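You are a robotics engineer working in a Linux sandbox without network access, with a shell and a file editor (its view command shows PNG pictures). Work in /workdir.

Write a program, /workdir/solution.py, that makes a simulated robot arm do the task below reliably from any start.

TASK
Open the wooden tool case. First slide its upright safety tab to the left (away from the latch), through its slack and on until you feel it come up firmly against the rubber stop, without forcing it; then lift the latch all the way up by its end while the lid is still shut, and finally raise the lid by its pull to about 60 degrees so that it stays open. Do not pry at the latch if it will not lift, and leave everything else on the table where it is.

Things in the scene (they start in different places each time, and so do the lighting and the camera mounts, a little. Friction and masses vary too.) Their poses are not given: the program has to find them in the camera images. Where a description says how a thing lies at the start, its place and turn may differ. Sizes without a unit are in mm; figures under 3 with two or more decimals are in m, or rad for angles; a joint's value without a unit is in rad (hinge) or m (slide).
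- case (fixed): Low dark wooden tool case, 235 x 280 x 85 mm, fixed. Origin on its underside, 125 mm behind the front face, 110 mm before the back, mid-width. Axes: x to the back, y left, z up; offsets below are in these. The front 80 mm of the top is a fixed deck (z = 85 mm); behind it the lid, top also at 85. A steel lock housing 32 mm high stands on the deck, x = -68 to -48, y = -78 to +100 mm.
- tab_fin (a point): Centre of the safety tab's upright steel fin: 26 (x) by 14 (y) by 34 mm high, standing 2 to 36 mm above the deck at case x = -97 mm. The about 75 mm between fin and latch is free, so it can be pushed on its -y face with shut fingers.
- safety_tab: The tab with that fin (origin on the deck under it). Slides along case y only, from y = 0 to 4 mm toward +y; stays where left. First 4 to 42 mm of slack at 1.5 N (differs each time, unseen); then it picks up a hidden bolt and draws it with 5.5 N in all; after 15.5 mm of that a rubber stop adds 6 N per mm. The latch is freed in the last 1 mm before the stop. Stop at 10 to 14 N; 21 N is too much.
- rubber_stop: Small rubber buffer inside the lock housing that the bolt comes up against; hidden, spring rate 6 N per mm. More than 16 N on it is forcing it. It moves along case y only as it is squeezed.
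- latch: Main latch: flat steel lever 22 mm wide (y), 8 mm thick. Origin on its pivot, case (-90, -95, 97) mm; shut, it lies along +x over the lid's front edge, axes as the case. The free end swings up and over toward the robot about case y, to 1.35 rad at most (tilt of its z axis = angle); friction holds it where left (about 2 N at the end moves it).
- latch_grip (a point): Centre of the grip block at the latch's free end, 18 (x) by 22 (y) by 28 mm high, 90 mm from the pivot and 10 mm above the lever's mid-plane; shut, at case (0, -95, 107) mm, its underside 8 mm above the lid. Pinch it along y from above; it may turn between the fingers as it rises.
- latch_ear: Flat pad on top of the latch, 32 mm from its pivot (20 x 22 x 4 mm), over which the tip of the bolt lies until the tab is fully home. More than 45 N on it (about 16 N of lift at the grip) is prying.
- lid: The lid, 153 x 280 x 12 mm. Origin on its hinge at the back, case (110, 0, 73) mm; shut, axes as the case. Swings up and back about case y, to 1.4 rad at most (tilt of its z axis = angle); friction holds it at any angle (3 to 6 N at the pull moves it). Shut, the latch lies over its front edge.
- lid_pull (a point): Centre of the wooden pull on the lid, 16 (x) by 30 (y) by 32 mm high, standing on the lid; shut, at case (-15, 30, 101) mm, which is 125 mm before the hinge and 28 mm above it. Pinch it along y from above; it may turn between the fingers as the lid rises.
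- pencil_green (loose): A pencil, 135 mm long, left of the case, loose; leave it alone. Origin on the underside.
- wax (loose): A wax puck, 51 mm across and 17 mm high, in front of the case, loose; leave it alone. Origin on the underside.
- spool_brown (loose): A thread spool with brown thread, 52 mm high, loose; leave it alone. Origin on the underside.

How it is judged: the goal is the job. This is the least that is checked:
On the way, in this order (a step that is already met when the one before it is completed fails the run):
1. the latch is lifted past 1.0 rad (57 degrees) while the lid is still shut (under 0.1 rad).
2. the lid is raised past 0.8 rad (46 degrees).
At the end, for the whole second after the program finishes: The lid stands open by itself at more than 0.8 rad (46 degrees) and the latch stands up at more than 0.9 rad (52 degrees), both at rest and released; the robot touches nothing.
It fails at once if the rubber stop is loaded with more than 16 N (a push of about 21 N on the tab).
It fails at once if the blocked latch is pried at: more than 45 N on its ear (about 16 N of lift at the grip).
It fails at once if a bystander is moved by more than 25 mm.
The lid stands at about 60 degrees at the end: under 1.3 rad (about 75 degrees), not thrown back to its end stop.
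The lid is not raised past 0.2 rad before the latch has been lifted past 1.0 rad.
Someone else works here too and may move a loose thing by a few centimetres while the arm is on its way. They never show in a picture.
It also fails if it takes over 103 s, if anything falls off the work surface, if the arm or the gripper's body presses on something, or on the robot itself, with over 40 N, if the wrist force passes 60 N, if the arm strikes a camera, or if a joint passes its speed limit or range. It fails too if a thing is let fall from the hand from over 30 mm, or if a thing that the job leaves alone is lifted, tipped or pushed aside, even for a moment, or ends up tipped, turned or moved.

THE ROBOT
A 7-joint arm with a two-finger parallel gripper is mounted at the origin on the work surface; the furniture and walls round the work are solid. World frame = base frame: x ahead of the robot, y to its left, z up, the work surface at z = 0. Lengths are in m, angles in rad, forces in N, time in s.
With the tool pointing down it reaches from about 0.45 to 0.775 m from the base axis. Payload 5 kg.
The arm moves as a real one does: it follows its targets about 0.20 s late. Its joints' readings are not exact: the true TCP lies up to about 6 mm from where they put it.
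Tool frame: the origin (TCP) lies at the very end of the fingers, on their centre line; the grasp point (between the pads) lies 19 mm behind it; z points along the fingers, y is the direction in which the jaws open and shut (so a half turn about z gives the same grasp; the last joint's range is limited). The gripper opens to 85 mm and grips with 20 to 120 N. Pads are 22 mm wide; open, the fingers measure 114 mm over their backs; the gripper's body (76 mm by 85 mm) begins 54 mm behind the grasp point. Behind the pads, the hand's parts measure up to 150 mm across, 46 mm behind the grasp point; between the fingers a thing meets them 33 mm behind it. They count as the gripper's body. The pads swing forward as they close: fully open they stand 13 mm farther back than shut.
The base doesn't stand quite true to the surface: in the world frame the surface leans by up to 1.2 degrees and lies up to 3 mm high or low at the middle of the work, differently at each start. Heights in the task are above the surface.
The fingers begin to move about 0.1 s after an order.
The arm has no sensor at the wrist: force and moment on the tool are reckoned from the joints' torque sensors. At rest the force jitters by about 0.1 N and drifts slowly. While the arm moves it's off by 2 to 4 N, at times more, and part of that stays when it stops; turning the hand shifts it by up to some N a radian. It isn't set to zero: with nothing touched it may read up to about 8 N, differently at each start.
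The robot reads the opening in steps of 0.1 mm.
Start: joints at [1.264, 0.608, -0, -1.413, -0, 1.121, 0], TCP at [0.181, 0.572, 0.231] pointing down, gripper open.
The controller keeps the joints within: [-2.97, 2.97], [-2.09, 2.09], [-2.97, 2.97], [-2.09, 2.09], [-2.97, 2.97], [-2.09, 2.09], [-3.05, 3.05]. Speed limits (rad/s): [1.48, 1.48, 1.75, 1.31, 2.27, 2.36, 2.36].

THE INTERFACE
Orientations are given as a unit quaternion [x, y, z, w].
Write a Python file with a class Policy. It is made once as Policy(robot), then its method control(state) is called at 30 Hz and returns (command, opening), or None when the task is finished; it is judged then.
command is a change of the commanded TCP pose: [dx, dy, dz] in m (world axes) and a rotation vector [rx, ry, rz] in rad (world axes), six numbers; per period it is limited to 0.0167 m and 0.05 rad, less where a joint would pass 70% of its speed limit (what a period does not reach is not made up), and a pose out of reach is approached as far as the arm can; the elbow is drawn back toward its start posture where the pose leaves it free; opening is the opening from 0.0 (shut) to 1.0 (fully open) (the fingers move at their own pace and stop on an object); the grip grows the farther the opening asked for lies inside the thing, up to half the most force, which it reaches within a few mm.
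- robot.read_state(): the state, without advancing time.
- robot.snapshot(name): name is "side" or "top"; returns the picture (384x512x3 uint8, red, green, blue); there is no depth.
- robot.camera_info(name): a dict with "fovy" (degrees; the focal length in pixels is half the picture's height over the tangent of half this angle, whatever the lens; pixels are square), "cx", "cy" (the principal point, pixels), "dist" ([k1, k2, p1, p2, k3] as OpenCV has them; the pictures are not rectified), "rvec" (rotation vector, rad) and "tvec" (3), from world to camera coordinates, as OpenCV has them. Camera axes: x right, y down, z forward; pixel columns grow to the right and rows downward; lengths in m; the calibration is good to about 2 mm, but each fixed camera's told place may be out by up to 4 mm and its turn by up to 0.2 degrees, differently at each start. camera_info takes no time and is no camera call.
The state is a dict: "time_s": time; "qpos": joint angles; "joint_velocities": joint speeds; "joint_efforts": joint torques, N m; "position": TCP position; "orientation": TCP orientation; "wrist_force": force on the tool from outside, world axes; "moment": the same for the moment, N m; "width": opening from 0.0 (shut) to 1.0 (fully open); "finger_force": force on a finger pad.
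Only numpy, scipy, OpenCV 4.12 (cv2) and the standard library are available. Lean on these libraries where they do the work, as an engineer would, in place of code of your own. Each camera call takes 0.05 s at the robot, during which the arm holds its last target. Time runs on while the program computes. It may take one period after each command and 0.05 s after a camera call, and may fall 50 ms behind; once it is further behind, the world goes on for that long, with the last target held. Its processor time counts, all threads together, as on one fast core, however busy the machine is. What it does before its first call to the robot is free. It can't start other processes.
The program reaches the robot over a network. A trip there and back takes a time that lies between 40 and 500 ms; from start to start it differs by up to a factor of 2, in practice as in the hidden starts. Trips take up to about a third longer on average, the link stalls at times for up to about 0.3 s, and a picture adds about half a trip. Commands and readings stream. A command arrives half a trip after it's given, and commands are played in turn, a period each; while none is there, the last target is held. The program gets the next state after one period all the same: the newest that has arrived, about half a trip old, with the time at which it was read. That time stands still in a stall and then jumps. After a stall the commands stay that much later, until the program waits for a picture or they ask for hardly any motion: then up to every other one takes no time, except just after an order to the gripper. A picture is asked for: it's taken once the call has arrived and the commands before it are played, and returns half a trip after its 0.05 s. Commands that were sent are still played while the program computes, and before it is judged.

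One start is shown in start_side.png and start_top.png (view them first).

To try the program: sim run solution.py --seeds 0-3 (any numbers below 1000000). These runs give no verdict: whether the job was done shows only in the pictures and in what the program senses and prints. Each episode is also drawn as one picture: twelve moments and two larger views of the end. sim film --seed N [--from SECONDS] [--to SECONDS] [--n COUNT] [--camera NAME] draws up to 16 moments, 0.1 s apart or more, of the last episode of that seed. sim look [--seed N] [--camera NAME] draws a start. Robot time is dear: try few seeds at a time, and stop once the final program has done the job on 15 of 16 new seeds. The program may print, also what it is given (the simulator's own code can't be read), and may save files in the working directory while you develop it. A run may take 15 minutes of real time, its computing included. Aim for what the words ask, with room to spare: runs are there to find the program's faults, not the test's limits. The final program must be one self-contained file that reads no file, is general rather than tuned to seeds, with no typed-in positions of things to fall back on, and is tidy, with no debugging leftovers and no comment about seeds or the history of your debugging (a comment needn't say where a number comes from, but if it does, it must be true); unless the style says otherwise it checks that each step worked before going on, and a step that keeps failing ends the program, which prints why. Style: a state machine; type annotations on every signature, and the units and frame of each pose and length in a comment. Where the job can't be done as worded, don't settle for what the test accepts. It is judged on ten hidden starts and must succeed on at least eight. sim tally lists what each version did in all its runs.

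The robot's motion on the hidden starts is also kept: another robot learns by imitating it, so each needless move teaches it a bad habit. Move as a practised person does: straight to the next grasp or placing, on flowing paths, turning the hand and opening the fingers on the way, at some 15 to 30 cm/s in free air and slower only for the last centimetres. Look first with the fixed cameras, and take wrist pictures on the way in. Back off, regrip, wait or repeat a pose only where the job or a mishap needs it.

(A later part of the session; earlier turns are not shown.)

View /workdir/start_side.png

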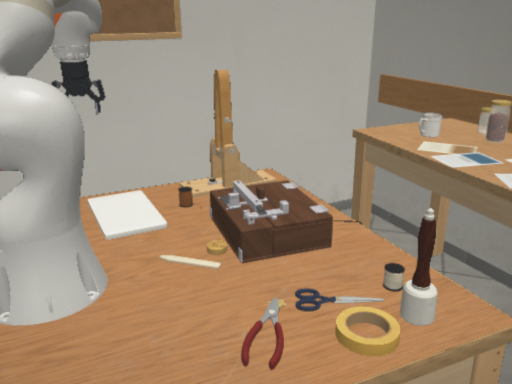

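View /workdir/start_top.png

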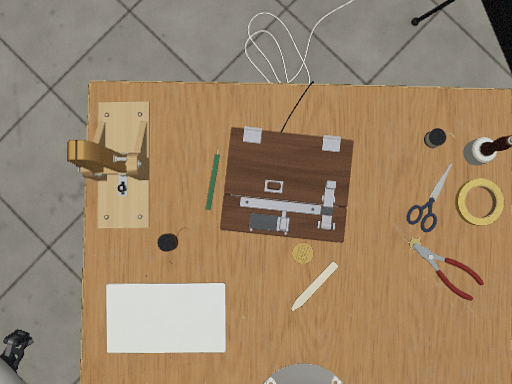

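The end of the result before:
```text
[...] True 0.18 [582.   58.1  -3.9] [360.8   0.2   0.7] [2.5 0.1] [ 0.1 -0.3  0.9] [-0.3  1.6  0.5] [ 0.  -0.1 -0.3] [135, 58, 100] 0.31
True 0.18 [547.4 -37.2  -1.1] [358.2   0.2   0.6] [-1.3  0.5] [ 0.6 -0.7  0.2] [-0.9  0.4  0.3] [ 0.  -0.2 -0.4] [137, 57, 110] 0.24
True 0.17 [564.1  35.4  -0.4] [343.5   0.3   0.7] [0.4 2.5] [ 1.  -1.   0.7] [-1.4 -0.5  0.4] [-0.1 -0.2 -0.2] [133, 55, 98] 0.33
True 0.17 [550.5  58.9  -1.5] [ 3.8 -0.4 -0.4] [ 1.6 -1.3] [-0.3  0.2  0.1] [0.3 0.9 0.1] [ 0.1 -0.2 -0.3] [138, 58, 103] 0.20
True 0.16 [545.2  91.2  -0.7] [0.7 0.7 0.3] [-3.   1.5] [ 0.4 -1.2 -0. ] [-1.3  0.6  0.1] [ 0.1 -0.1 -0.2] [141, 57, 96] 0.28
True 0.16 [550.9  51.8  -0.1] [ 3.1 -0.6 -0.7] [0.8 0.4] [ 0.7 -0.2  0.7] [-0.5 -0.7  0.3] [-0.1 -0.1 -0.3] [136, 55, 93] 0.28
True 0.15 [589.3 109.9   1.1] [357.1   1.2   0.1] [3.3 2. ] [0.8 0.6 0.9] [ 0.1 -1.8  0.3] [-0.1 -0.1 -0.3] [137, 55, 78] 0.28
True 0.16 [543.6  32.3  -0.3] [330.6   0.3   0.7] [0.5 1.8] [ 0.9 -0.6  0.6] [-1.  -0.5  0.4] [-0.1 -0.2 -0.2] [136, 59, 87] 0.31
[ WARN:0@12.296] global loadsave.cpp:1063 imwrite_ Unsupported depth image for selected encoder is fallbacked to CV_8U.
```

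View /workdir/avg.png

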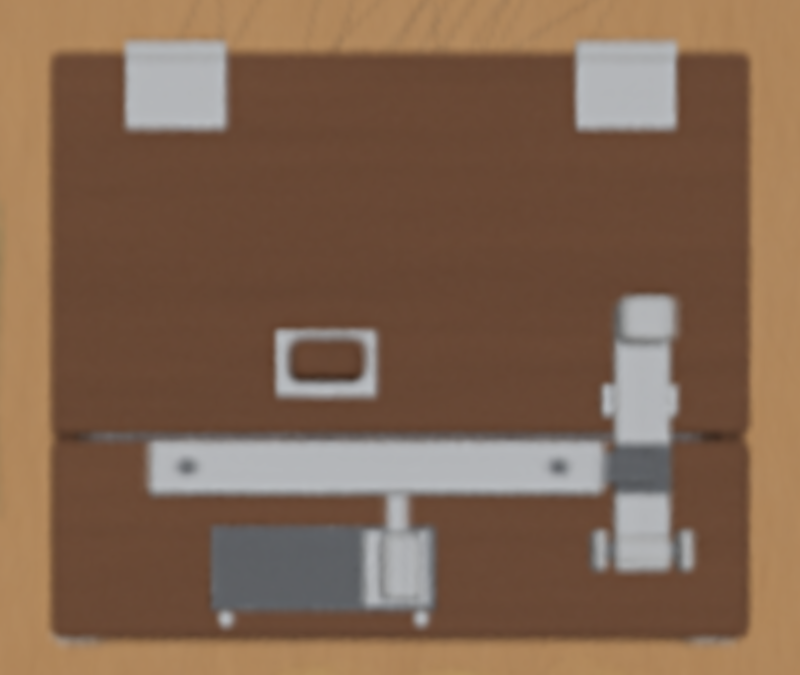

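```bash
cd /workdir; mkdir -p logs; sed '/DBG/d' vis.py > exp.py; cat >> exp.py <<'E'
import pickle
from scipy.interpolate import BSpline
DT=1/30
class Policy:
    def __init__(s,robot):
        s.r=robot; s.g=s.run(); s.log=[]; s.ph='look'; s.op=1.0
    def control(s,state):
        s.s=state
        try: c=next(s.g)
        except StopIteration:
            pickle.dump((s.log,s.case.origin,s.case.turn.as_quat()),open('/workdir/logs/e%d.pkl'%s.key,'wb')); print(s.key); return None
        s.log.append(dict(state,ph=s.ph,cmd=s.p.copy(),op=s.op))
        return c,s.op
    def go(s,p,R=None):
        w=s.case.to_world(p); d=w-s.w; s.w=w; s.p=np.array(p,float)
        r=np.zeros(3)
        if R is not None: r=(R*s.R.inv()).as_rotvec(); s.R=R
        return np.r_[d,r]
    def glide(s,pts,v=.25,R=None):
        pts=np.vstack([s.p,pts]);k=min(3,len(pts)-1)
        P=BSpline(np.r_[[0]*k,np.linspace(0,1,len(pts)-k+1),[1]*k],pts,k)(np.linspace(0,1,200))
        L=np.r_[0,np.cumsum(np.linalg.norm(np.diff(P,axis=0),axis=1))]
        x=0;u=0;R0=s.R;rv=(R*R0.inv()).as_rotvec() if R is not None else np.zeros(3)
        while x<L[-1]:
            u=min(v,u+.6*DT,np.sqrt(2*.3*(L[-1]-x))+.002);x=min(L[-1],x+u*DT)
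            yield s.go([np.interp(x,L,P[:,i]) for i in range(3)],Rotation.from_rotvec(rv*min(1,x/L[-1]/.85))*R0)
    def wait(s,t):
        for i in range(int(t/DT)): yield s.go(s.p)
    def F(s): return s.case.turn.apply(s.s['wrist_force'],inverse=True)
    def run(s):
        V=[View(s.r.snapshot(n),s.r.camera_info(n)) for n in('top','side')]
        s.key=int(abs(V[0].shift[0])*1e7)
        s.case=locate_case(*V); s.w=s.s['position'].copy(); s.p=s.case.to_local(s.w); s.R=Rotation.from_quat(s.s['orientation'])
        R=s.case.turn*Rotation.from_rotvec([np.pi,0,0]); s.op=0; s.ph='app'
        g=np.array([-.1,-.036,.101])
        yield from s.glide([s.case.to_local(np.array([.38,.33,.23])),g+[0,.03,.11],g+[0,0,.07],g],R=R)
        s.ph='w';yield from s.wait(1)
        f0=s.F()[1];s.ph='push'
        while f0-s.F()[1]<12 and s.p[1]<.05: yield s.go(s.p+[0,.003*DT,0])
        s.ph='hold';yield from s.wait(1.5)
        s.ph='tolatch';g=np.array([0,-.095,.1])
        yield from s.glide([s.p+[0,-.012,0],s.p+[0,-.02,.06]],v=.15)
        s.op=.55
        yield from s.glide([g+[0,0,.07],g],v=.15)
        s.ph='w';yield from s.wait(1)
        s.op=.24;s.ph='grip';yield from s.wait(1.5)
        for name,piv,c,sg,end in(('latch',np.array([-.09,-.095,.097]),np.array([.09,0,.012]),-1,1.3),('lid',np.array([.11,.03,.073]),np.array([-.125,0,.034]),1,1.05)):
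            s.ph=name;off=s.p-piv-c;a=0;f0=s.F()
            while a<end and np.linalg.norm(s.F()-f0)<(14 if a<.1 else 35):
                a+=DT*(.04 if a<.06 else .3)
                yield s.go(piv+Rotation.from_rotvec([0,sg*a,0]).apply(c)+off)
            s.ph='hold';yield from s.wait(1)
            s.op=.6;s.ph='rel';yield from s.wait(1)
            if a<end: return
            s.ph='go'
            if name=='lid': yield from s.glide([s.p+[0,0,.07]]);yield from s.wait(.5);return
            g=np.array([-.015,.03,.098])
            yield from s.glide([s.p+[0.01,0,.06],g+[0,-.04,.14],g+[0,0,.09],g])
            s.ph='w';yield from s.wait(1)
            s.op=.33;s.ph='grip';yield from s.wait(1.5)
E
cat > plot.py <<'E'
import sys,pickle,numpy as np,cv2
from scipy.spatial.transform import Rotation
def load(f):
    log,o,q=pickle.load(open(f,'rb'));R=Rotation.from_quat(q)
    A=lambda k:np.array([l[k] for l in log])
    return dict(t=A('time_s'),p=R.apply(A('position')-o,inverse=True)*1e3,c=A('cmd')*1e3,f=R.apply(A('wrist_force'),inverse=True),m=R.apply(A('moment'),inverse=True),w=A('width')*85,ff=A('finger_force'),ph=A('ph'),q=A('qpos'),qd=A('joint_velocities'),op=A('op')*85,ori=A('orientation'))
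def panel(t,Y,title,ph=None,W=1800,H=300,lim=None):
    im=np.full((H,W,3),255,np.uint8);Y=np.array(Y).reshape(len(t),-1)
    lo,hi=lim or (Y.min()-1e-3,Y.max()+1e-3);X=lambda x:((np.array(x)-t.min())/np.ptp(t)*(W-60)+50).astype(int);Z=lambda y:(H-15-(np.array(y)-lo)/(hi-lo)*(H-30)).astype(int)
    st=min(s for s in(.01,.02,.05,.1,.2,.5,1,2,5,10,20,50,100,200) if (hi-lo)/s<12)
    for y in np.arange(np.ceil(lo/st)*st,hi,st): cv2.line(im,(50,int(Z(y))),(W,int(Z(y))),(225,)*3);cv2.putText(im,'%g'%round(y,2),(2,int(Z(y))+4),0,.4,(0,0,0))
    for x in np.arange(np.ceil(t.min()),t.max(),max(1,int(np.ptp(t)/30))): cv2.line(im,(int(X(x)),0),(int(X(x)),H),(235,)*3);cv2.putText(im,'%g'%x,(int(X(x)),H-2),0,.4,(0,0,0))
    if ph is not None:
        for n,i in enumerate(np.nonzero(ph[1:]!=ph[:-1])[0]): cv2.line(im,(int(X(t[i])),0),(int(X(t[i])),H),(150,)*3);cv2.putText(im,str(ph[i+1]),(int(X(t[i])),25+12*(n%2)),0,.4,(120,0,120))
    for k in range(Y.shape[1]): cv2.polylines(im,[np.c_[X(t),Z(Y[:,k])].astype(np.int32)],False,[(0,0,220),(0,150,0),(220,0,0),(0,0,0),(0,160,220),(200,0,200),(160,160,0)][k],1,cv2.LINE_AA)
    cv2.putText(im,title,(60,12),0,.5,(0,0,0));return im
if __name__=='__main__':
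    P=[]
    for f in sys.argv[1:]:
        d=load(f);t=d['t'];P+=[panel(t,d['f']-d['f'][0],f+' F',d['ph'],H=380),panel(t,d['c']-d['p'],'cmd-p',d['ph'],lim=(-6,6),H=220),panel(t,np.c_[d['w'],d['ff'],d['op']],'w ff op',d['ph'],H=160)]
    cv2.imwrite('plot.png',np.vstack(P))
E
sim run exp.py --seeds 0-1; python3 plot.py logs/e*.pkl
```

View /workdir/plot.png

```text
seed 0: ran (34.08 s, 0.09 s of it while the program computed)
  peaks (forces smoothed over 0.04 s; joint_speed as a share of its limit): {'wrist_N': 29.07, 'joint_speed': 0.36}
  printed:
    1211830
seed 1: ran (29.52 s, 0.07 s of it while the program computed)
  peaks (forces smoothed over 0.04 s; joint_speed as a share of its limit): {'wrist_N': 15.36, 'joint_speed': 0.31}
  printed:
    1127810
seed 0 drawn, picture: /workdir/pics/film_20_0.png
seed 1 drawn, picture: /workdir/pics/film_20_1.png
2 run
```

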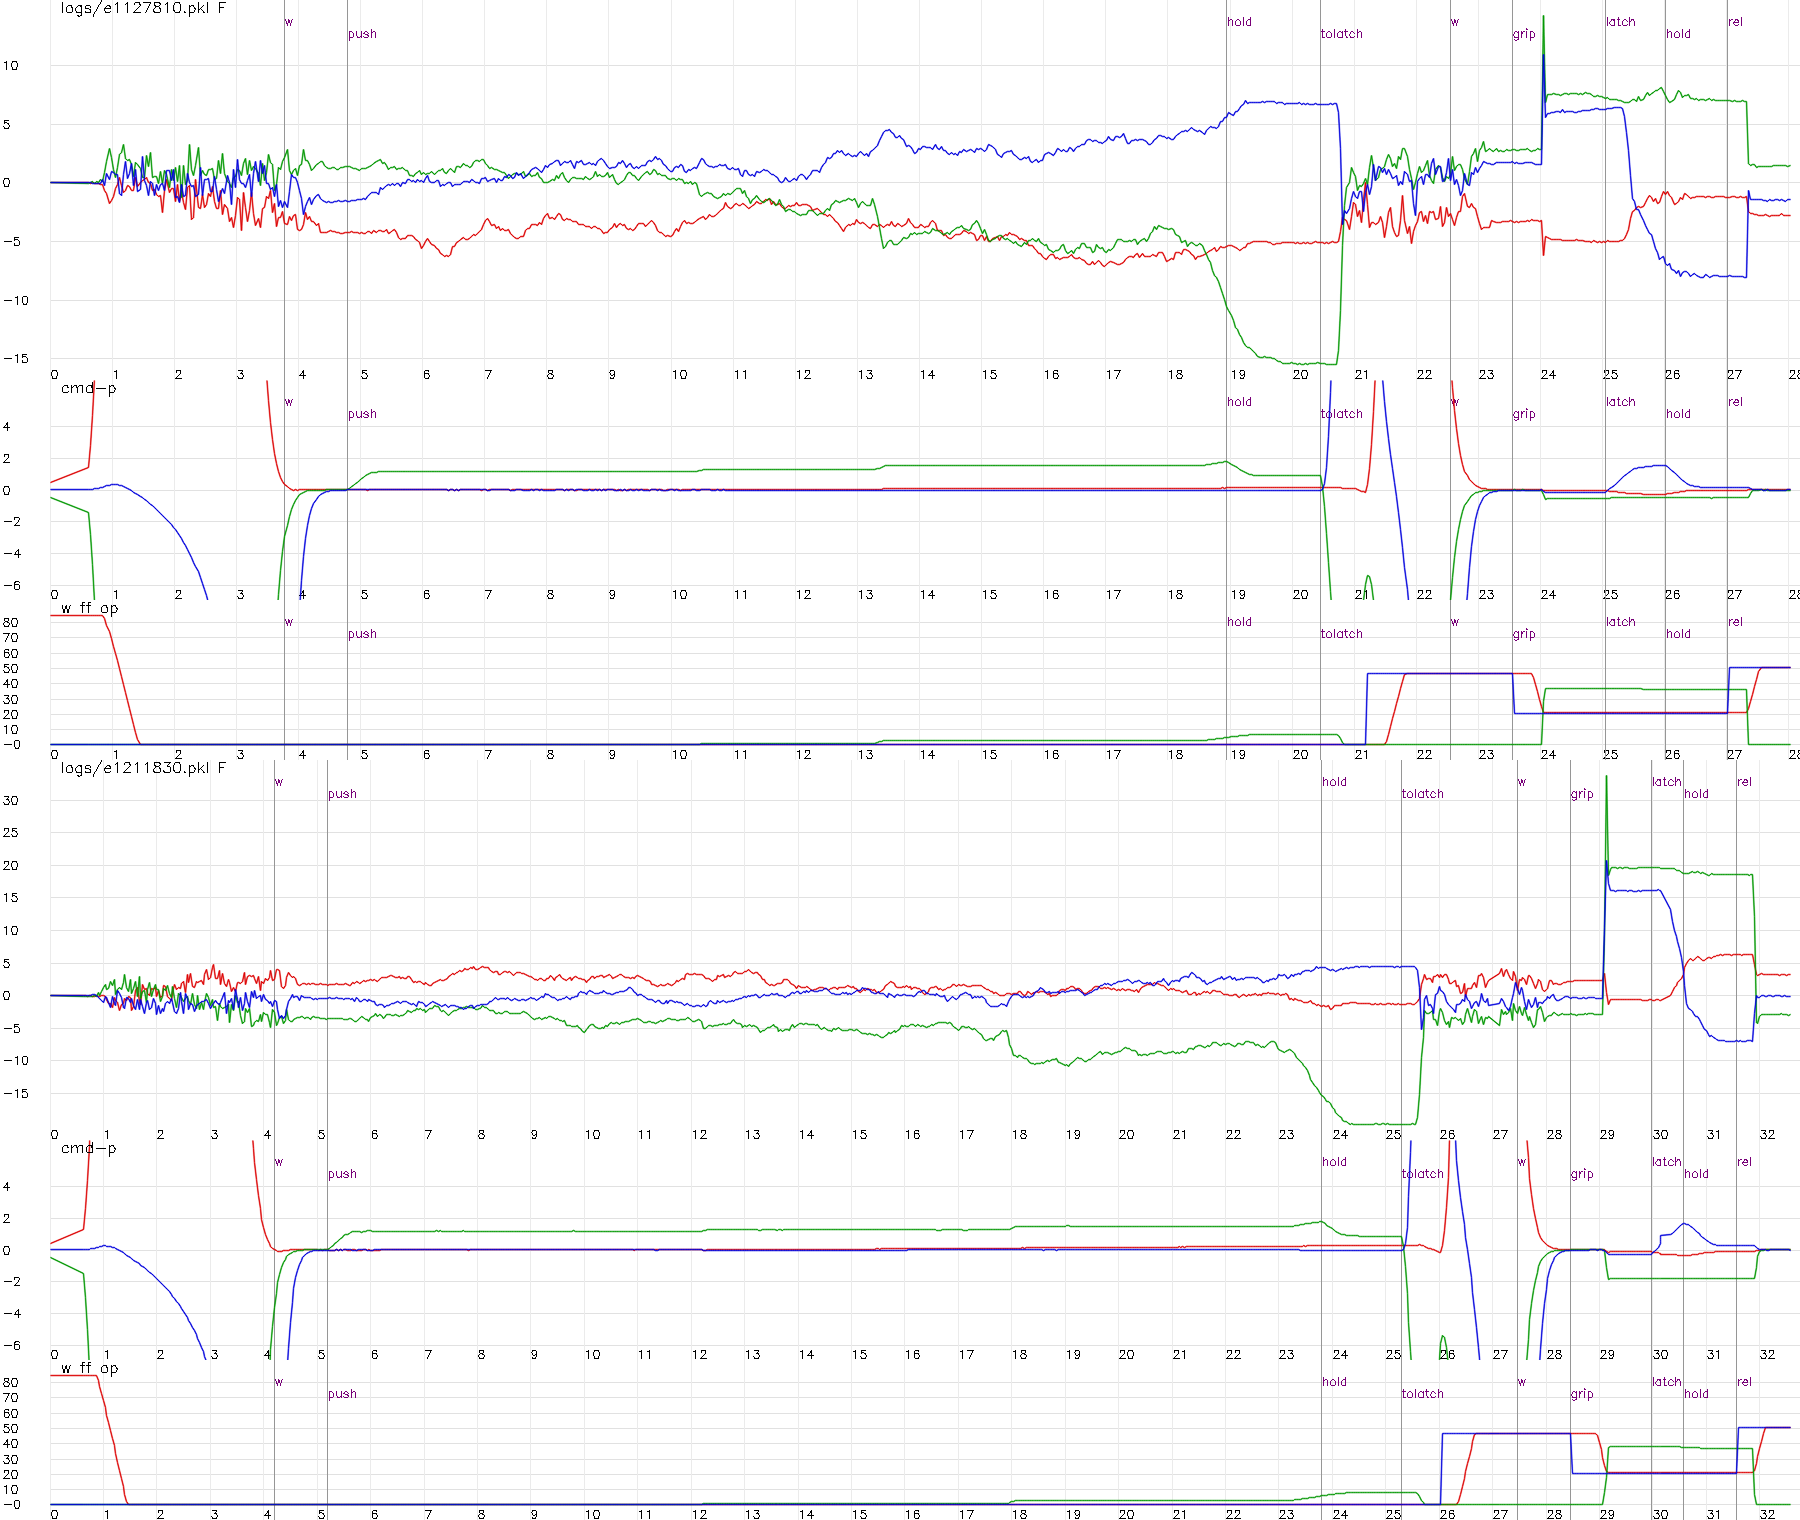

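```bash
cd /workdir; python3 - <<'E'
from plot import *
np.set_printoptions(precision=2,suppress=True,linewidth=200)
P=[]
for f in ('logs/e1127810.pkl','logs/e1211830.pkl'):
    d=load(f);m=(d['ph']=='push')|((d['ph']=='hold')&(np.arange(len(d['t']))<np.argmax(d['ph']=='tolatch')))
    t=d['t'][m];P+=[panel(t,np.c_[d['ff'][m]*2,-(d['f'][m,1]-d['f'][m,1][0]),(d['c']-d['p'])[m,1]*10],'2ff, -Fy, lag*10',H=450)]
    for i in np.nonzero(m)[0][::12]: print(round(d['t'][i],2),d['p'][i],round(d['ff'][i],2),d['w'][i],d['f'][i]-d['f'][m][0])
    i=np.argmax(d['ph']=='grip')
    for j in list(range(i+8,i+25))+list(range(i+40,i+110,6)): print(d['ph'][j],round(d['t'][j],2),d['p'][j],(d['c']-d['p'])[j],round(d['ff'][j],2),round(d['w'][j],1),d['f'][j]-d['f'][i],d['m'][j]-d['m'][i])
cv2.imwrite('plot.png',np.vstack(P))
E
```

View /workdir/plot.png

View /workdir/pics/film_20_0.png

```text
4.82 [-100.  -36.  101.] 0.0 0.0 [0. 0. 0.]
5.22 [-100.    -35.81  101.  ] 0.0 0.0 [0.15 0.29 0.8 ]
5.62 [-100.    -34.69  101.  ] 0.0 0.0 [-0.45 -0.17  1.53]
6.02 [-100.    -33.49  101.  ] 0.0 0.0 [-1.1  -0.5   1.66]
6.42 [-100.    -32.29  101.  ] 0.0 0.0 [-2.05 -0.35  1.62]
6.82 [-100.    -31.09  101.  ] 0.0 0.0 [-0.22  0.34  1.83]
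7.22 [-100.    -29.89  101.  ] 0.0 0.0 [ 0.51 -0.32  1.94]
7.62 [-100.    -28.69  101.  ] 0.0 0.0 [-0.4  -0.39  1.99]
8.02 [-100.    -27.49  101.  ] 0.0 0.0 [ 1.59 -1.35  2.94]
8.42 [-100.    -26.29  101.  ] 0.0 0.0 [ 0.93 -0.96  3.21]
8.82 [-100.    -25.09  101.  ] 0.0 0.0 [ 0.31 -0.82  3.41]
9.22 [-100.   -23.9  101. ] 0.0 0.0 [ 0.55 -1.29  3.48]
9.62 [-100.    -22.69  101.  ] 0.0 0.0 [ 0.66 -0.4   3.38]
10.02 [-100.    -21.49  101.  ] 0.0 0.0 [-0.28 -0.98  2.6 ]
10.42 [-100.    -20.29  101.  ] 0.07 0.0 [ 1.   -1.44  2.81]
10.82 [-100.01  -19.19  101.  ] 0.76 -0.0 [ 1.92 -2.57  3.07]
11.22 [-100.01  -17.99  101.  ] 0.76 -0.0 [ 2.15 -2.52  2.63]
11.62 [-100.01  -16.79  101.  ] 0.77 -0.0 [ 2.4  -2.92  2.29]
12.02 [-100.02  -15.59  101.  ] 0.77 -0.0 [ 2.49 -4.    1.84]
12.42 [-100.02  -14.39  101.  ] 0.77 -0.0 [ 1.71 -4.01  2.89]
12.82 [-100.04  -13.19  101.  ] 0.77 -0.0 [ 0.43 -2.91  3.98]
13.22 [-100.04  -11.99  101.  ] 0.77 -0.0 [ 0.27 -3.31  4.29]
13.62 [-100.07  -11.05  101.  ] 2.81 -0.0 [ 0.47 -6.67  5.45]
14.02 [-100.07   -9.85  101.  ] 2.81 -0.0 [ 0.63 -5.69  4.42]
14.42 [-100.07   -8.65  101.  ] 2.81 -0.0 [-0.23 -5.72  4.34]
14.82 [-100.08   -7.45  101.  ] 2.81 -0.0 [-0.05 -5.39  4.42]
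15.22 [-100.08   -6.25  101.  ] 2.81 -0.0 [-0.48 -6.12  4.45]
15.62 [-100.08   -5.05  101.  ] 2.81 -0.0 [-0.61 -6.77  3.63]
16.02 [-100.09   -3.85  101.  ] 2.81 -0.0 [-2.2  -6.7   4.06]
16.42 [-100.1    -2.65  101.  ] 2.81 -0.0 [-2.06 -7.36  4.61]
16.82 [-100.1    -1.45  101.  ] 2.82 -0.0 [-2.78 -7.26  5.18]
17.22 [-100.1    -0.25  101.  ] 2.82 -0.0 [-2.73 -6.21  5.51]
17.62 [-100.11    0.95  101.  ] 2.82 -0.0 [-2.05 -6.11  5.19]
18.02 [-100.11    2.15  101.01] 2.82 -0.0 [-2.41 -5.34  5.49]
18.42 [-100.11    3.34  101.01] 2.82 -0.0 [-2.02 -6.53  6.15]
18.82 [-100.12    4.39  101.01] 4.24 -0.0 [-1.5  -9.8   6.38]
19.22 [-100.15    5.33  101.  ] 6.24 -0.0 [ -1.34 -14.97   8.27]
19.62 [-100.15    5.6   101.  ] 6.86 -0.0 [ -0.87 -16.3    8.57]
20.02 [-100.14    5.6   101.01] 6.97 -0.0 [ -0.88 -16.81   8.41]
20.42 [-100.14    5.6   101.01] 6.97 -0.0 [ -0.86 -16.75   8.26]
grip 23.85 [ -0.01 -95.   100.  ] [ 0.01 -0.   -0.  ] 0.0 46.7 [ 0.2  -0.17  0.1 ] [ 0.    0.   -0.01]
grip 23.88 [ -0.01 -95.   100.  ] [ 0.01 -0.   -0.  ] 0.0 44.3 [ 0.15 -0.09 -0.04] [-0.01 -0.01 -0.01]
grip 23.92 [ -0. -95. 100.] [ 0. -0. -0.] 0.0 39.7 [ 0.11 -0.14 -0.08] [0.   0.01 0.01]
grip 23.95 [ -0. -95. 100.] [ 0. -0. -0.] 0.0 34.7 [ 0.17  0.02 -0.13] [-0.01  0.    0.  ]
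grip 23.98 [ -0. -95. 100.] [ 0. -0. -0.] 0.0 29.9 [ 0.09  0.   -0.06] [0. 0. 0.]
grip 24.02 [ -0.01 -95.   100.  ] [ 0.01 -0.    0.  ] 0.0 24.9 [ 0.12 -0.04 -0.1 ] [ 0.    0.01 -0.01]
grip 24.05 [  0.06 -94.71 100.08] [-0.06 -0.29 -0.08] 28.49 21.4 [-2.81 11.43  9.26] [ 2.53  0.65 -0.1 ]
grip 24.08 [  0.05 -94.42 100.17] [-0.05 -0.58 -0.17] 36.95 21.1 [-1.25  4.    3.89] [ 1.24  0.41 -0.03]
grip 24.12 [  0.05 -94.46 100.17] [-0.05 -0.54 -0.17] 37.05 21.1 [-1.31  4.62  4.25] [ 1.45  0.4  -0.07]
grip 24.15 [  0.05 -94.46 100.17] [-0.05 -0.54 -0.17] 37.05 21.1 [-1.41  4.68  4.29] [ 1.46  0.4  -0.07]
grip 24.18 [  0.05 -94.45 100.17] [-0.05 -0.55 -0.17] 37.06 21.1 [-1.45  4.68  4.31] [ 1.46  0.4  -0.05]
grip 24.22 [  0.05 -94.46 100.17] [-0.05 -0.54 -0.17] 37.06 21.1 [-1.46  4.76  4.32] [ 1.45  0.4  -0.06]
grip 24.25 [  0.05 -94.46 100.17] [-0.05 -0.54 -0.17] 37.06 21.1 [-1.45  4.68  4.4 ] [ 1.45  0.4  -0.06]
grip 24.28 [  0.05 -94.46 100.17] [-0.05 -0.54 -0.17] 37.06 21.1 [-1.5   4.67  4.43] [ 1.46  0.4  -0.08]
grip 24.32 [  0.05 -94.46 100.17] [-0.05 -0.54 -0.17] 37.06 21.1 [-1.51  4.58  4.31] [ 1.46  0.41 -0.06]
grip 24.35 [  0.05 -94.46 100.17] [-0.05 -0.54 -0.17] 37.06 21.1 [-1.52  4.62  4.57] [ 1.46  0.41 -0.06]
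grip 24.38 [  0.05 -94.46 100.17] [-0.05 -0.54 -0.17] 37.06 21.1 [-1.53  4.71  4.35] [ 1.46  0.42 -0.06]
grip 24.92 [  0.04 -94.47 100.17] [-0.04 -0.53 -0.17] 37.07 21.1 [-1.7   4.56  4.67] [ 1.42  0.45 -0.06]
latch 25.12 [  0.03 -94.49 100.17] [-0.07 -0.51  0.07] 37.07 21.1 [-1.66  4.25  4.68] [ 1.37  0.46 -0.04]
latch 25.32 [  0.03 -94.52 100.17] [-0.17 -0.48  0.79] 37.07 21.1 [-1.53  4.06  4.68] [ 1.29  0.44 -0.02]
latch 25.52 [ -0.   -94.52 100.33] [-0.24 -0.48  1.35] 36.73 21.1 [ 1.    4.25 -3.24] [ 1.32 -0.13 -0.02]
latch 25.72 [ -0.1  -94.52 100.91] [-0.26 -0.48  1.48] 36.56 21.1 [ 2.04  4.79 -5.68] [ 1.36 -0.36 -0.01]
latch 25.92 [ -0.21 -94.51 101.56] [-0.26 -0.49  1.55] 36.43 21.1 [ 1.7   5.18 -8.18] [ 1.39 -0.57 -0.02]
hold 26.12 [ -0.33 -94.51 102.25] [-0.2  -0.49  1.22] 36.42 21.1 [ 2.12  4.01 -9.03] [ 1.43 -0.56 -0.19]
hold 26.32 [ -0.46 -94.5  102.95] [-0.07 -0.5   0.52] 36.37 21.1 [ 2.42  4.6  -9.25] [ 1.46 -0.53 -0.15]
hold 26.52 [ -0.52 -94.5  103.26] [-0.02 -0.5   0.21] 36.38 21.1 [ 2.16  4.29 -9.56] [ 1.47 -0.48 -0.2 ]
hold 26.72 [ -0.52 -94.5  103.3 ] [-0.01 -0.5   0.17] 36.37 21.1 [ 2.17  4.26 -9.71] [ 1.48 -0.51 -0.2 ]
hold 26.92 [ -0.52 -94.5  103.31] [-0.01 -0.5   0.16] 36.36 21.1 [ 2.16  4.15 -9.61] [ 1.46 -0.5  -0.21]
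rel 27.12 [ -0.52 -94.5  103.31] [-0.01 -0.5   0.16] 36.36 21.1 [ 2.22  4.17 -9.6 ] [ 1.46 -0.51 -0.21]
5.23 [-100.  -36.  101.] 0.0 0.0 [0. 0. 0.]
5.63 [-100.    -35.79  101.  ] 0.0 0.0 [-0.14  0.02 -0.16]
6.03 [-100.    -34.69  101.  ] 0.0 0.0 [ 0.63  0.36 -0.54]
6.43 [-100.01  -33.5   100.99] 0.0 0.0 [ 1.29  0.47 -0.78]
6.83 [-100.   -32.3  101. ] 0.0 0.0 [ 0.45  1.2  -1.19]
7.23 [-100.   -31.1  101. ] 0.0 0.0 [ 0.51  1.89 -0.93]
7.63 [-100.   -29.9  101. ] 0.0 0.0 [ 1.79  1.44 -1.37]
8.03 [-100.    -28.69  101.  ] 0.0 0.0 [ 2.48  1.51 -1.14]
8.43 [-100.   -27.5  101. ] 0.0 0.0 [ 1.56  0.8  -0.03]
8.83 [-100.    -26.29  101.  ] 0.0 0.0 [ 1.61  0.96 -0.2 ]
9.23 [-100.   -25.1  101. ] 0.0 0.0 [ 0.61 -0.03  0.14]
9.63 [-100.   -23.9  101. ] 0.0 0.0 [ 0.84 -0.31 -0.12]
10.03 [-100.    -22.69  101.  ] 0.0 0.0 [ 0.38 -1.62  0.45]
10.43 [-100.    -21.49  101.  ] 0.0 0.0 [ 1.31 -1.19  0.62]
10.83 [-100.    -20.29  101.  ] 0.0 0.0 [ 1.08 -0.47  1.53]
11.23 [-100.    -19.09  101.  ] 0.0 0.0 [ 0.5  -0.51 -0.32]
11.63 [-100.   -17.9  101. ] 0.0 0.0 [-0.09 -0.07 -0.36]
12.03 [-100.   -16.7  101. ] 0.0 0.0 [ 1.54 -0.39 -1.34]
12.43 [-100.    -15.58  101.  ] 0.76 -0.0 [ 0.71 -1.05 -0.92]
12.83 [-100.01  -14.38  101.  ] 0.76 -0.0 [ 1.92 -0.54 -0.2 ]
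13.23 [-100.02  -13.18  101.  ] 0.76 -0.0 [ 1.81 -1.31  0.42]
13.63 [-100.03  -11.98  101.01] 0.77 -0.0 [ 0.2  -2.01  0.32]
14.03 [-100.04  -10.78  101.  ] 0.77 -0.0 [-0.24 -0.71  0.75]
14.43 [-100.04   -9.58  101.01] 0.77 -0.0 [-0.5  -1.6   1.09]
14.83 [-100.05   -8.38  101.01] 0.77 -0.0 [-0.44 -1.82  0.82]
15.23 [-100.06   -7.18  101.01] 0.78 -0.0 [-0.79 -2.23  1.45]
15.63 [-100.07   -5.97  101.  ] 0.77 -0.0 [-0.22 -2.62  0.43]
16.03 [-100.07   -4.78  101.  ] 0.77 -0.0 [-0.18 -1.18  0.35]
16.43 [-100.08   -3.58  101.  ] 0.77 -0.0 [-1.09 -1.22  0.7 ]
16.83 [-100.08   -2.4   101.  ] 0.77 -0.0 [-0.51 -0.62 -0.25]
17.23 [-100.09   -1.17  100.99] 0.77 -0.0 [-0.24 -1.48  0.46]
17.63 [-100.1     0.02  100.99] 0.77 -0.0 [-1.15 -3.06 -1.39]
18.03 [-100.12    1.08  101.  ] 2.6 -0.0 [-1.34 -5.6   0.54]
18.43 [-100.13    2.2   101.  ] 2.8 -0.0 [-1.44 -6.98  0.79]
18.83 [-100.14    3.4   101.  ] 2.8 -0.0 [-1.68 -6.15  0.9 ]
19.23 [-100.15    4.61  101.  ] 2.8 -0.0 [-0.68 -5.98  1.25]
19.63 [-100.16    5.8   101.  ] 2.81 -0.0 [-0.29 -5.18  1.54]
20.03 [-100.16    7.    101.  ] 2.81 -0.0 [-0.87 -4.97  2.5 ]
20.43 [-100.17    8.2   101.  ] 2.81 -0.0 [-0.4  -5.67  2.29]
20.83 [-100.18    9.4   101.  ] 2.82 -0.0 [-0.17 -5.41  2.91]
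21.23 [-100.19   10.6   101.  ] 2.82 -0.0 [-1.05 -5.23  3.34]
21.63 [-100.2   11.8  101. ] 2.82 -0.0 [-1.22 -4.45  2.24]
22.03 [-100.21   13.    101.  ] 2.82 -0.0 [-1.59 -3.8   3.19]
22.43 [-100.22   14.2   101.  ] 2.82 -0.0 [-1.52 -3.46  3.11]
22.83 [-100.22   15.4   101.  ] 2.83 -0.0 [-1.44 -3.62  2.87]
23.23 [-100.23   16.6   101.  ] 2.96 -0.0 [-2.22 -4.81  3.55]
23.63 [-100.27   17.59  101.  ] 5.06 -0.0 [-2.89 -9.8   4.23]
24.03 [-100.29   18.55  101.01] 7.1 -0.0 [ -3.24 -13.99   4.27]
24.43 [-100.3    18.91  101.01] 7.98 -0.0 [ -2.74 -16.32   4.79]
24.83 [-100.3    18.92  101.01] 7.99 -0.0 [ -3.03 -16.16   4.83]
25.23 [-100.31   18.92  101.01] 7.99 -0.0 [ -2.99 -16.29   4.75]
grip 28.77 [ -0.01 -95.   100.  ] [ 0.01  0.   -0.  ] 0.0 46.7 [ 0.13  0.1  -0.02] [ 0.01 -0.01  0.  ]
grip 28.8 [ -0.01 -95.   100.  ] [ 0.01  0.   -0.  ] 0.0 46.7 [0.14 0.15 0.08] [ 0.03 -0.02  0.01]
grip 28.83 [ -0.01 -95.   100.  ] [0.01 0.   0.  ] 0.0 46.7 [0.12 0.2  0.01] [ 0.01 -0.01  0.  ]
grip 28.87 [ -0.01 -95.   100.  ] [0.01 0.   0.  ] 0.0 46.7 [0.11 0.24 0.09] [ 0.02 -0.01  0.02]
grip 28.9 [ -0.01 -95.   100.  ] [0.01 0.   0.  ] 0.0 46.7 [0.08 0.08 0.05] [ 0.01 -0.02  0.  ]
grip 28.93 [ -0.01 -95.   100.  ] [0.01 0.   0.  ] 0.0 46.7 [ 0.09  0.13 -0.02] [0.01 0.   0.01]
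grip 28.97 [ -0.01 -95.   100.  ] [ 0.01  0.   -0.  ] 0.0 45.4 [ 0.15  0.13 -0.01] [ 0.02 -0.    0.01]
grip 29.0 [ -0.01 -95.   100.  ] [0.01 0.   0.  ] 0.0 40.9 [ 0.15  0.13 -0.04] [ 0.02 -0.01  0.01]
grip 29.03 [ -0.01 -95.   100.  ] [0.01 0.   0.  ] 0.0 36.1 [ 0.05  0.09 -0.03] [ 0.02 -0.01  0.  ]
grip 29.07 [ -0.01 -95.   100.  ] [ 0.01  0.   -0.  ] 0.0 31.1 [ 0.04  0.05 -0.05] [ 0.01 -0.01  0.  ]
grip 29.1 [ -0.   -94.97 100.01] [ 0.   -0.03 -0.01] 7.91 26.1 [ 1.16 12.34 10.78] [ 3.3  -0.33 -0.04]
grip 29.13 [  0.11 -93.92 100.19] [-0.11 -1.08 -0.19] 17.99 21.7 [-1.7  36.82 21.04] [ 7.78  0.44 -0.15]
grip 29.17 [  0.13 -93.15 100.29] [-0.13 -1.85 -0.29] 37.89 21.2 [-3.5  21.35 17.54] [4.55 0.78 0.05]
grip 29.2 [  0.12 -93.21 100.31] [-0.12 -1.79 -0.31] 38.3 21.2 [-2.76 22.39 16.44] [ 4.89  0.61 -0.01]
grip 29.23 [  0.12 -93.22 100.31] [-0.12 -1.78 -0.31] 38.32 21.2 [-2.84 22.69 16.47] [ 4.93  0.63 -0.01]
grip 29.27 [  0.12 -93.22 100.31] [-0.12 -1.78 -0.31] 38.32 21.2 [-2.8  22.56 16.51] [4.94 0.62 0.  ]
grip 29.3 [  0.12 -93.21 100.31] [-0.12 -1.79 -0.31] 38.32 21.2 [-2.73 22.59 16.3 ] [ 4.91  0.61 -0.01]
grip 29.83 [  0.12 -93.22 100.31] [-0.12 -1.78 -0.31] 38.33 21.2 [-2.9  22.61 16.48] [ 4.93  0.63 -0.  ]
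latch 30.03 [  0.12 -93.22 100.31] [-0.16 -1.78 -0.07] 38.33 21.2 [-2.88 22.6  16.47] [ 4.92  0.64 -0.  ]
latch 30.15 [  0.12 -93.22 100.31] [-0.26 -1.78  0.65] 38.33 21.2 [-2.88 22.54 16.53] [ 4.93  0.64 -0.  ]
latch 30.43 [  0.07 -93.21 100.4 ] [-0.31 -1.79  1.28] 38.03 21.2 [-0.59 22.18  9.45] [ 4.83  0.18 -0.01]
hold 30.63 [  0.03 -93.19 100.53] [-0.35 -1.81  1.62] 37.48 21.1 [ 2.79 21.64 -0.8 ] [ 4.7  -0.53 -0.01]
hold 30.83 [ -0.05 -93.19 101.03] [-0.26 -1.81  1.12] 37.31 21.1 [ 3.73 21.99 -2.8 ] [ 4.79 -0.92 -0.04]
hold 31.03 [ -0.16 -93.18 101.64] [-0.15 -1.82  0.51] 37.17 21.1 [ 3.64 21.32 -5.61] [ 4.66 -1.17 -0.09]
hold 31.23 [ -0.2  -93.18 101.86] [-0.12 -1.82  0.3 ] 37.14 21.1 [ 4.01 21.57 -6.52] [ 4.68 -1.3  -0.11]
hold 31.43 [ -0.21 -93.17 101.89] [-0.11 -1.83  0.27] 37.13 21.1 [ 4.1  21.5  -6.68] [ 4.69 -1.33 -0.11]
rel 31.63 [ -0.21 -93.17 101.9 ] [-0.11 -1.83  0.26] 37.13 21.1 [ 4.06 21.49 -6.59] [ 4.7  -1.33 -0.12]
rel 31.83 [ -0.21 -93.17 101.9 ] [-0.11 -1.83  0.26] 37.13 21.1 [ 4.09 21.52 -6.6 ] [ 4.69 -1.33 -0.11]
rel 32.03 [ -0.32 -94.97 102.15] [ 0.   -0.03  0.01] 0.0 41.8 [ 1.12 -0.01  0.32] [ 0.01 -0.19 -0.04]
```

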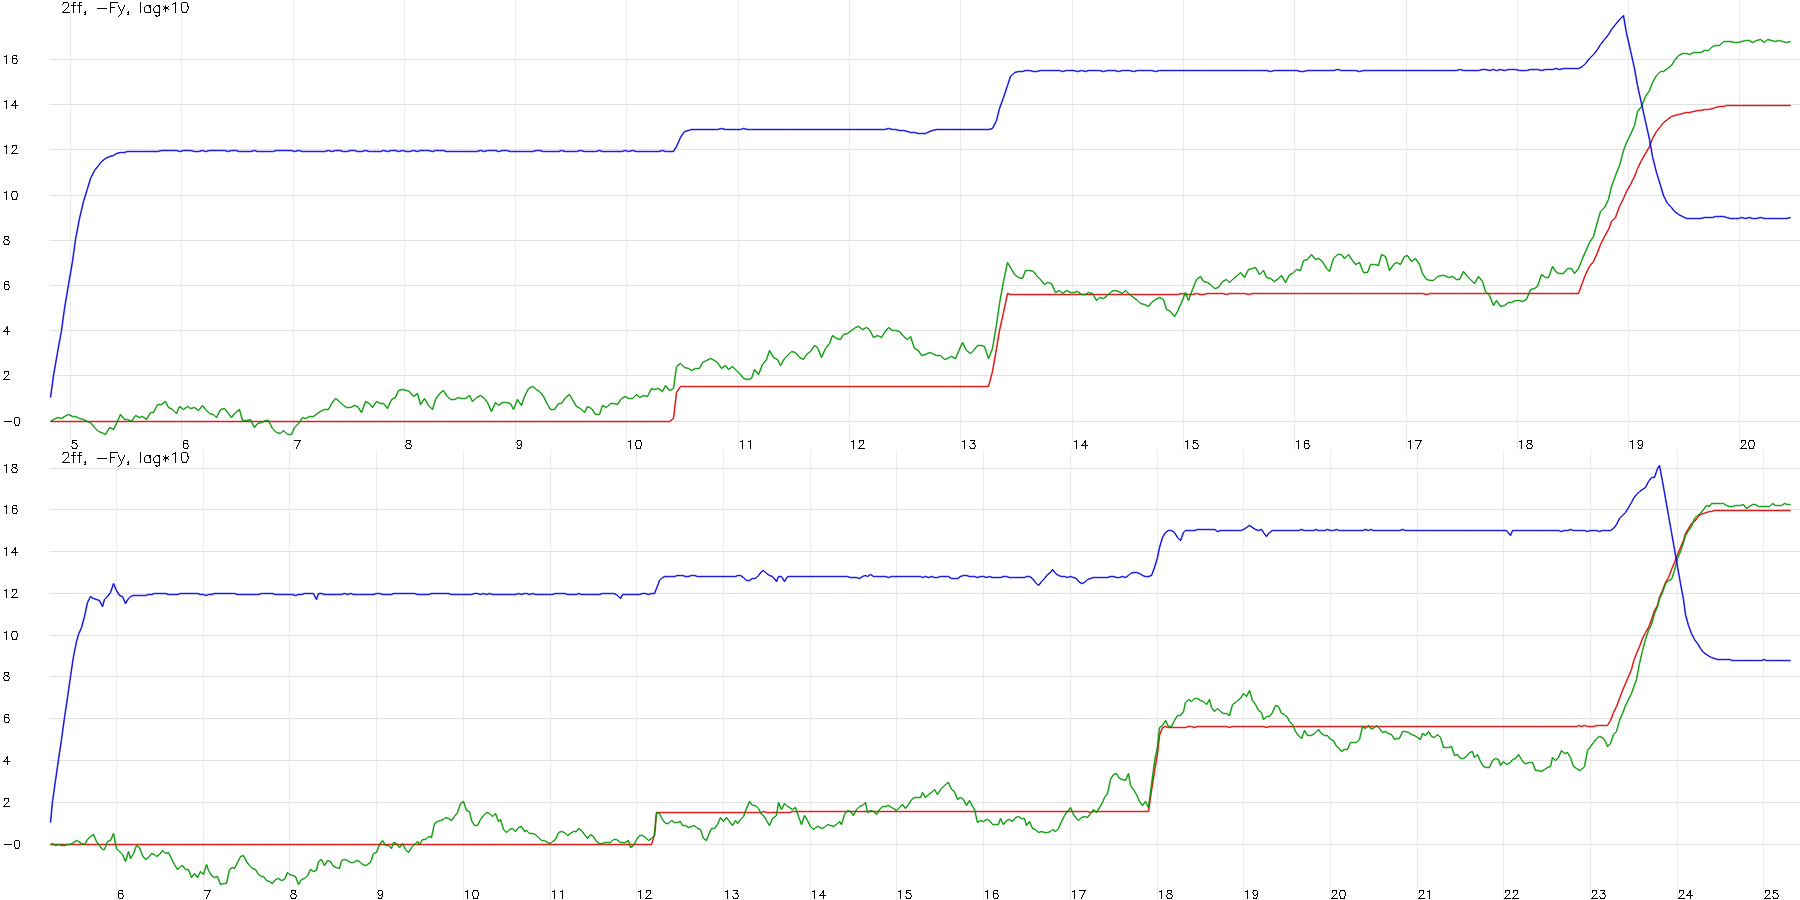

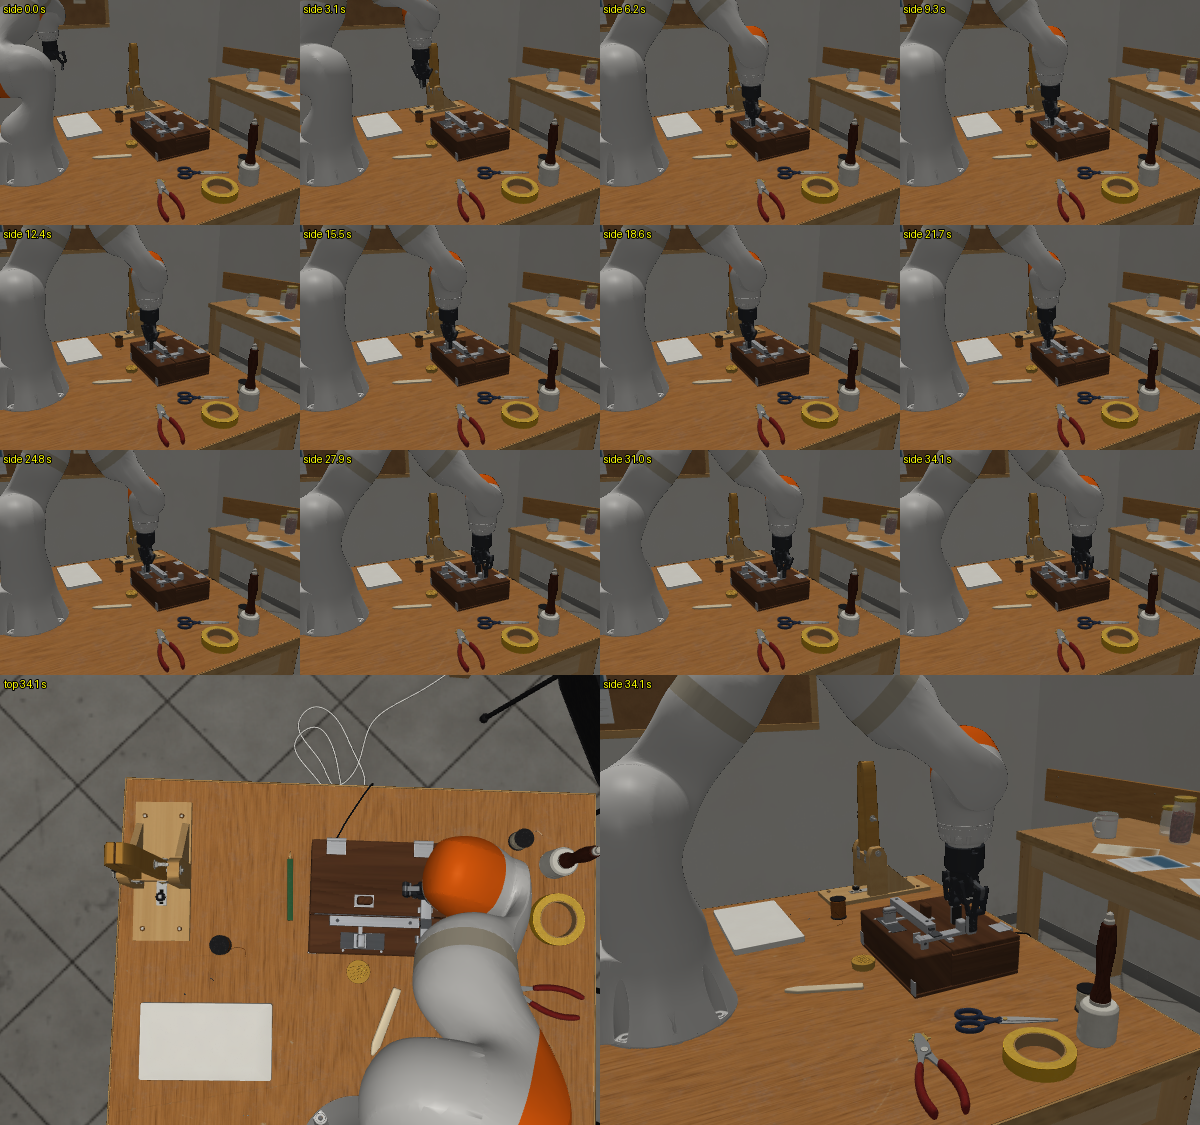

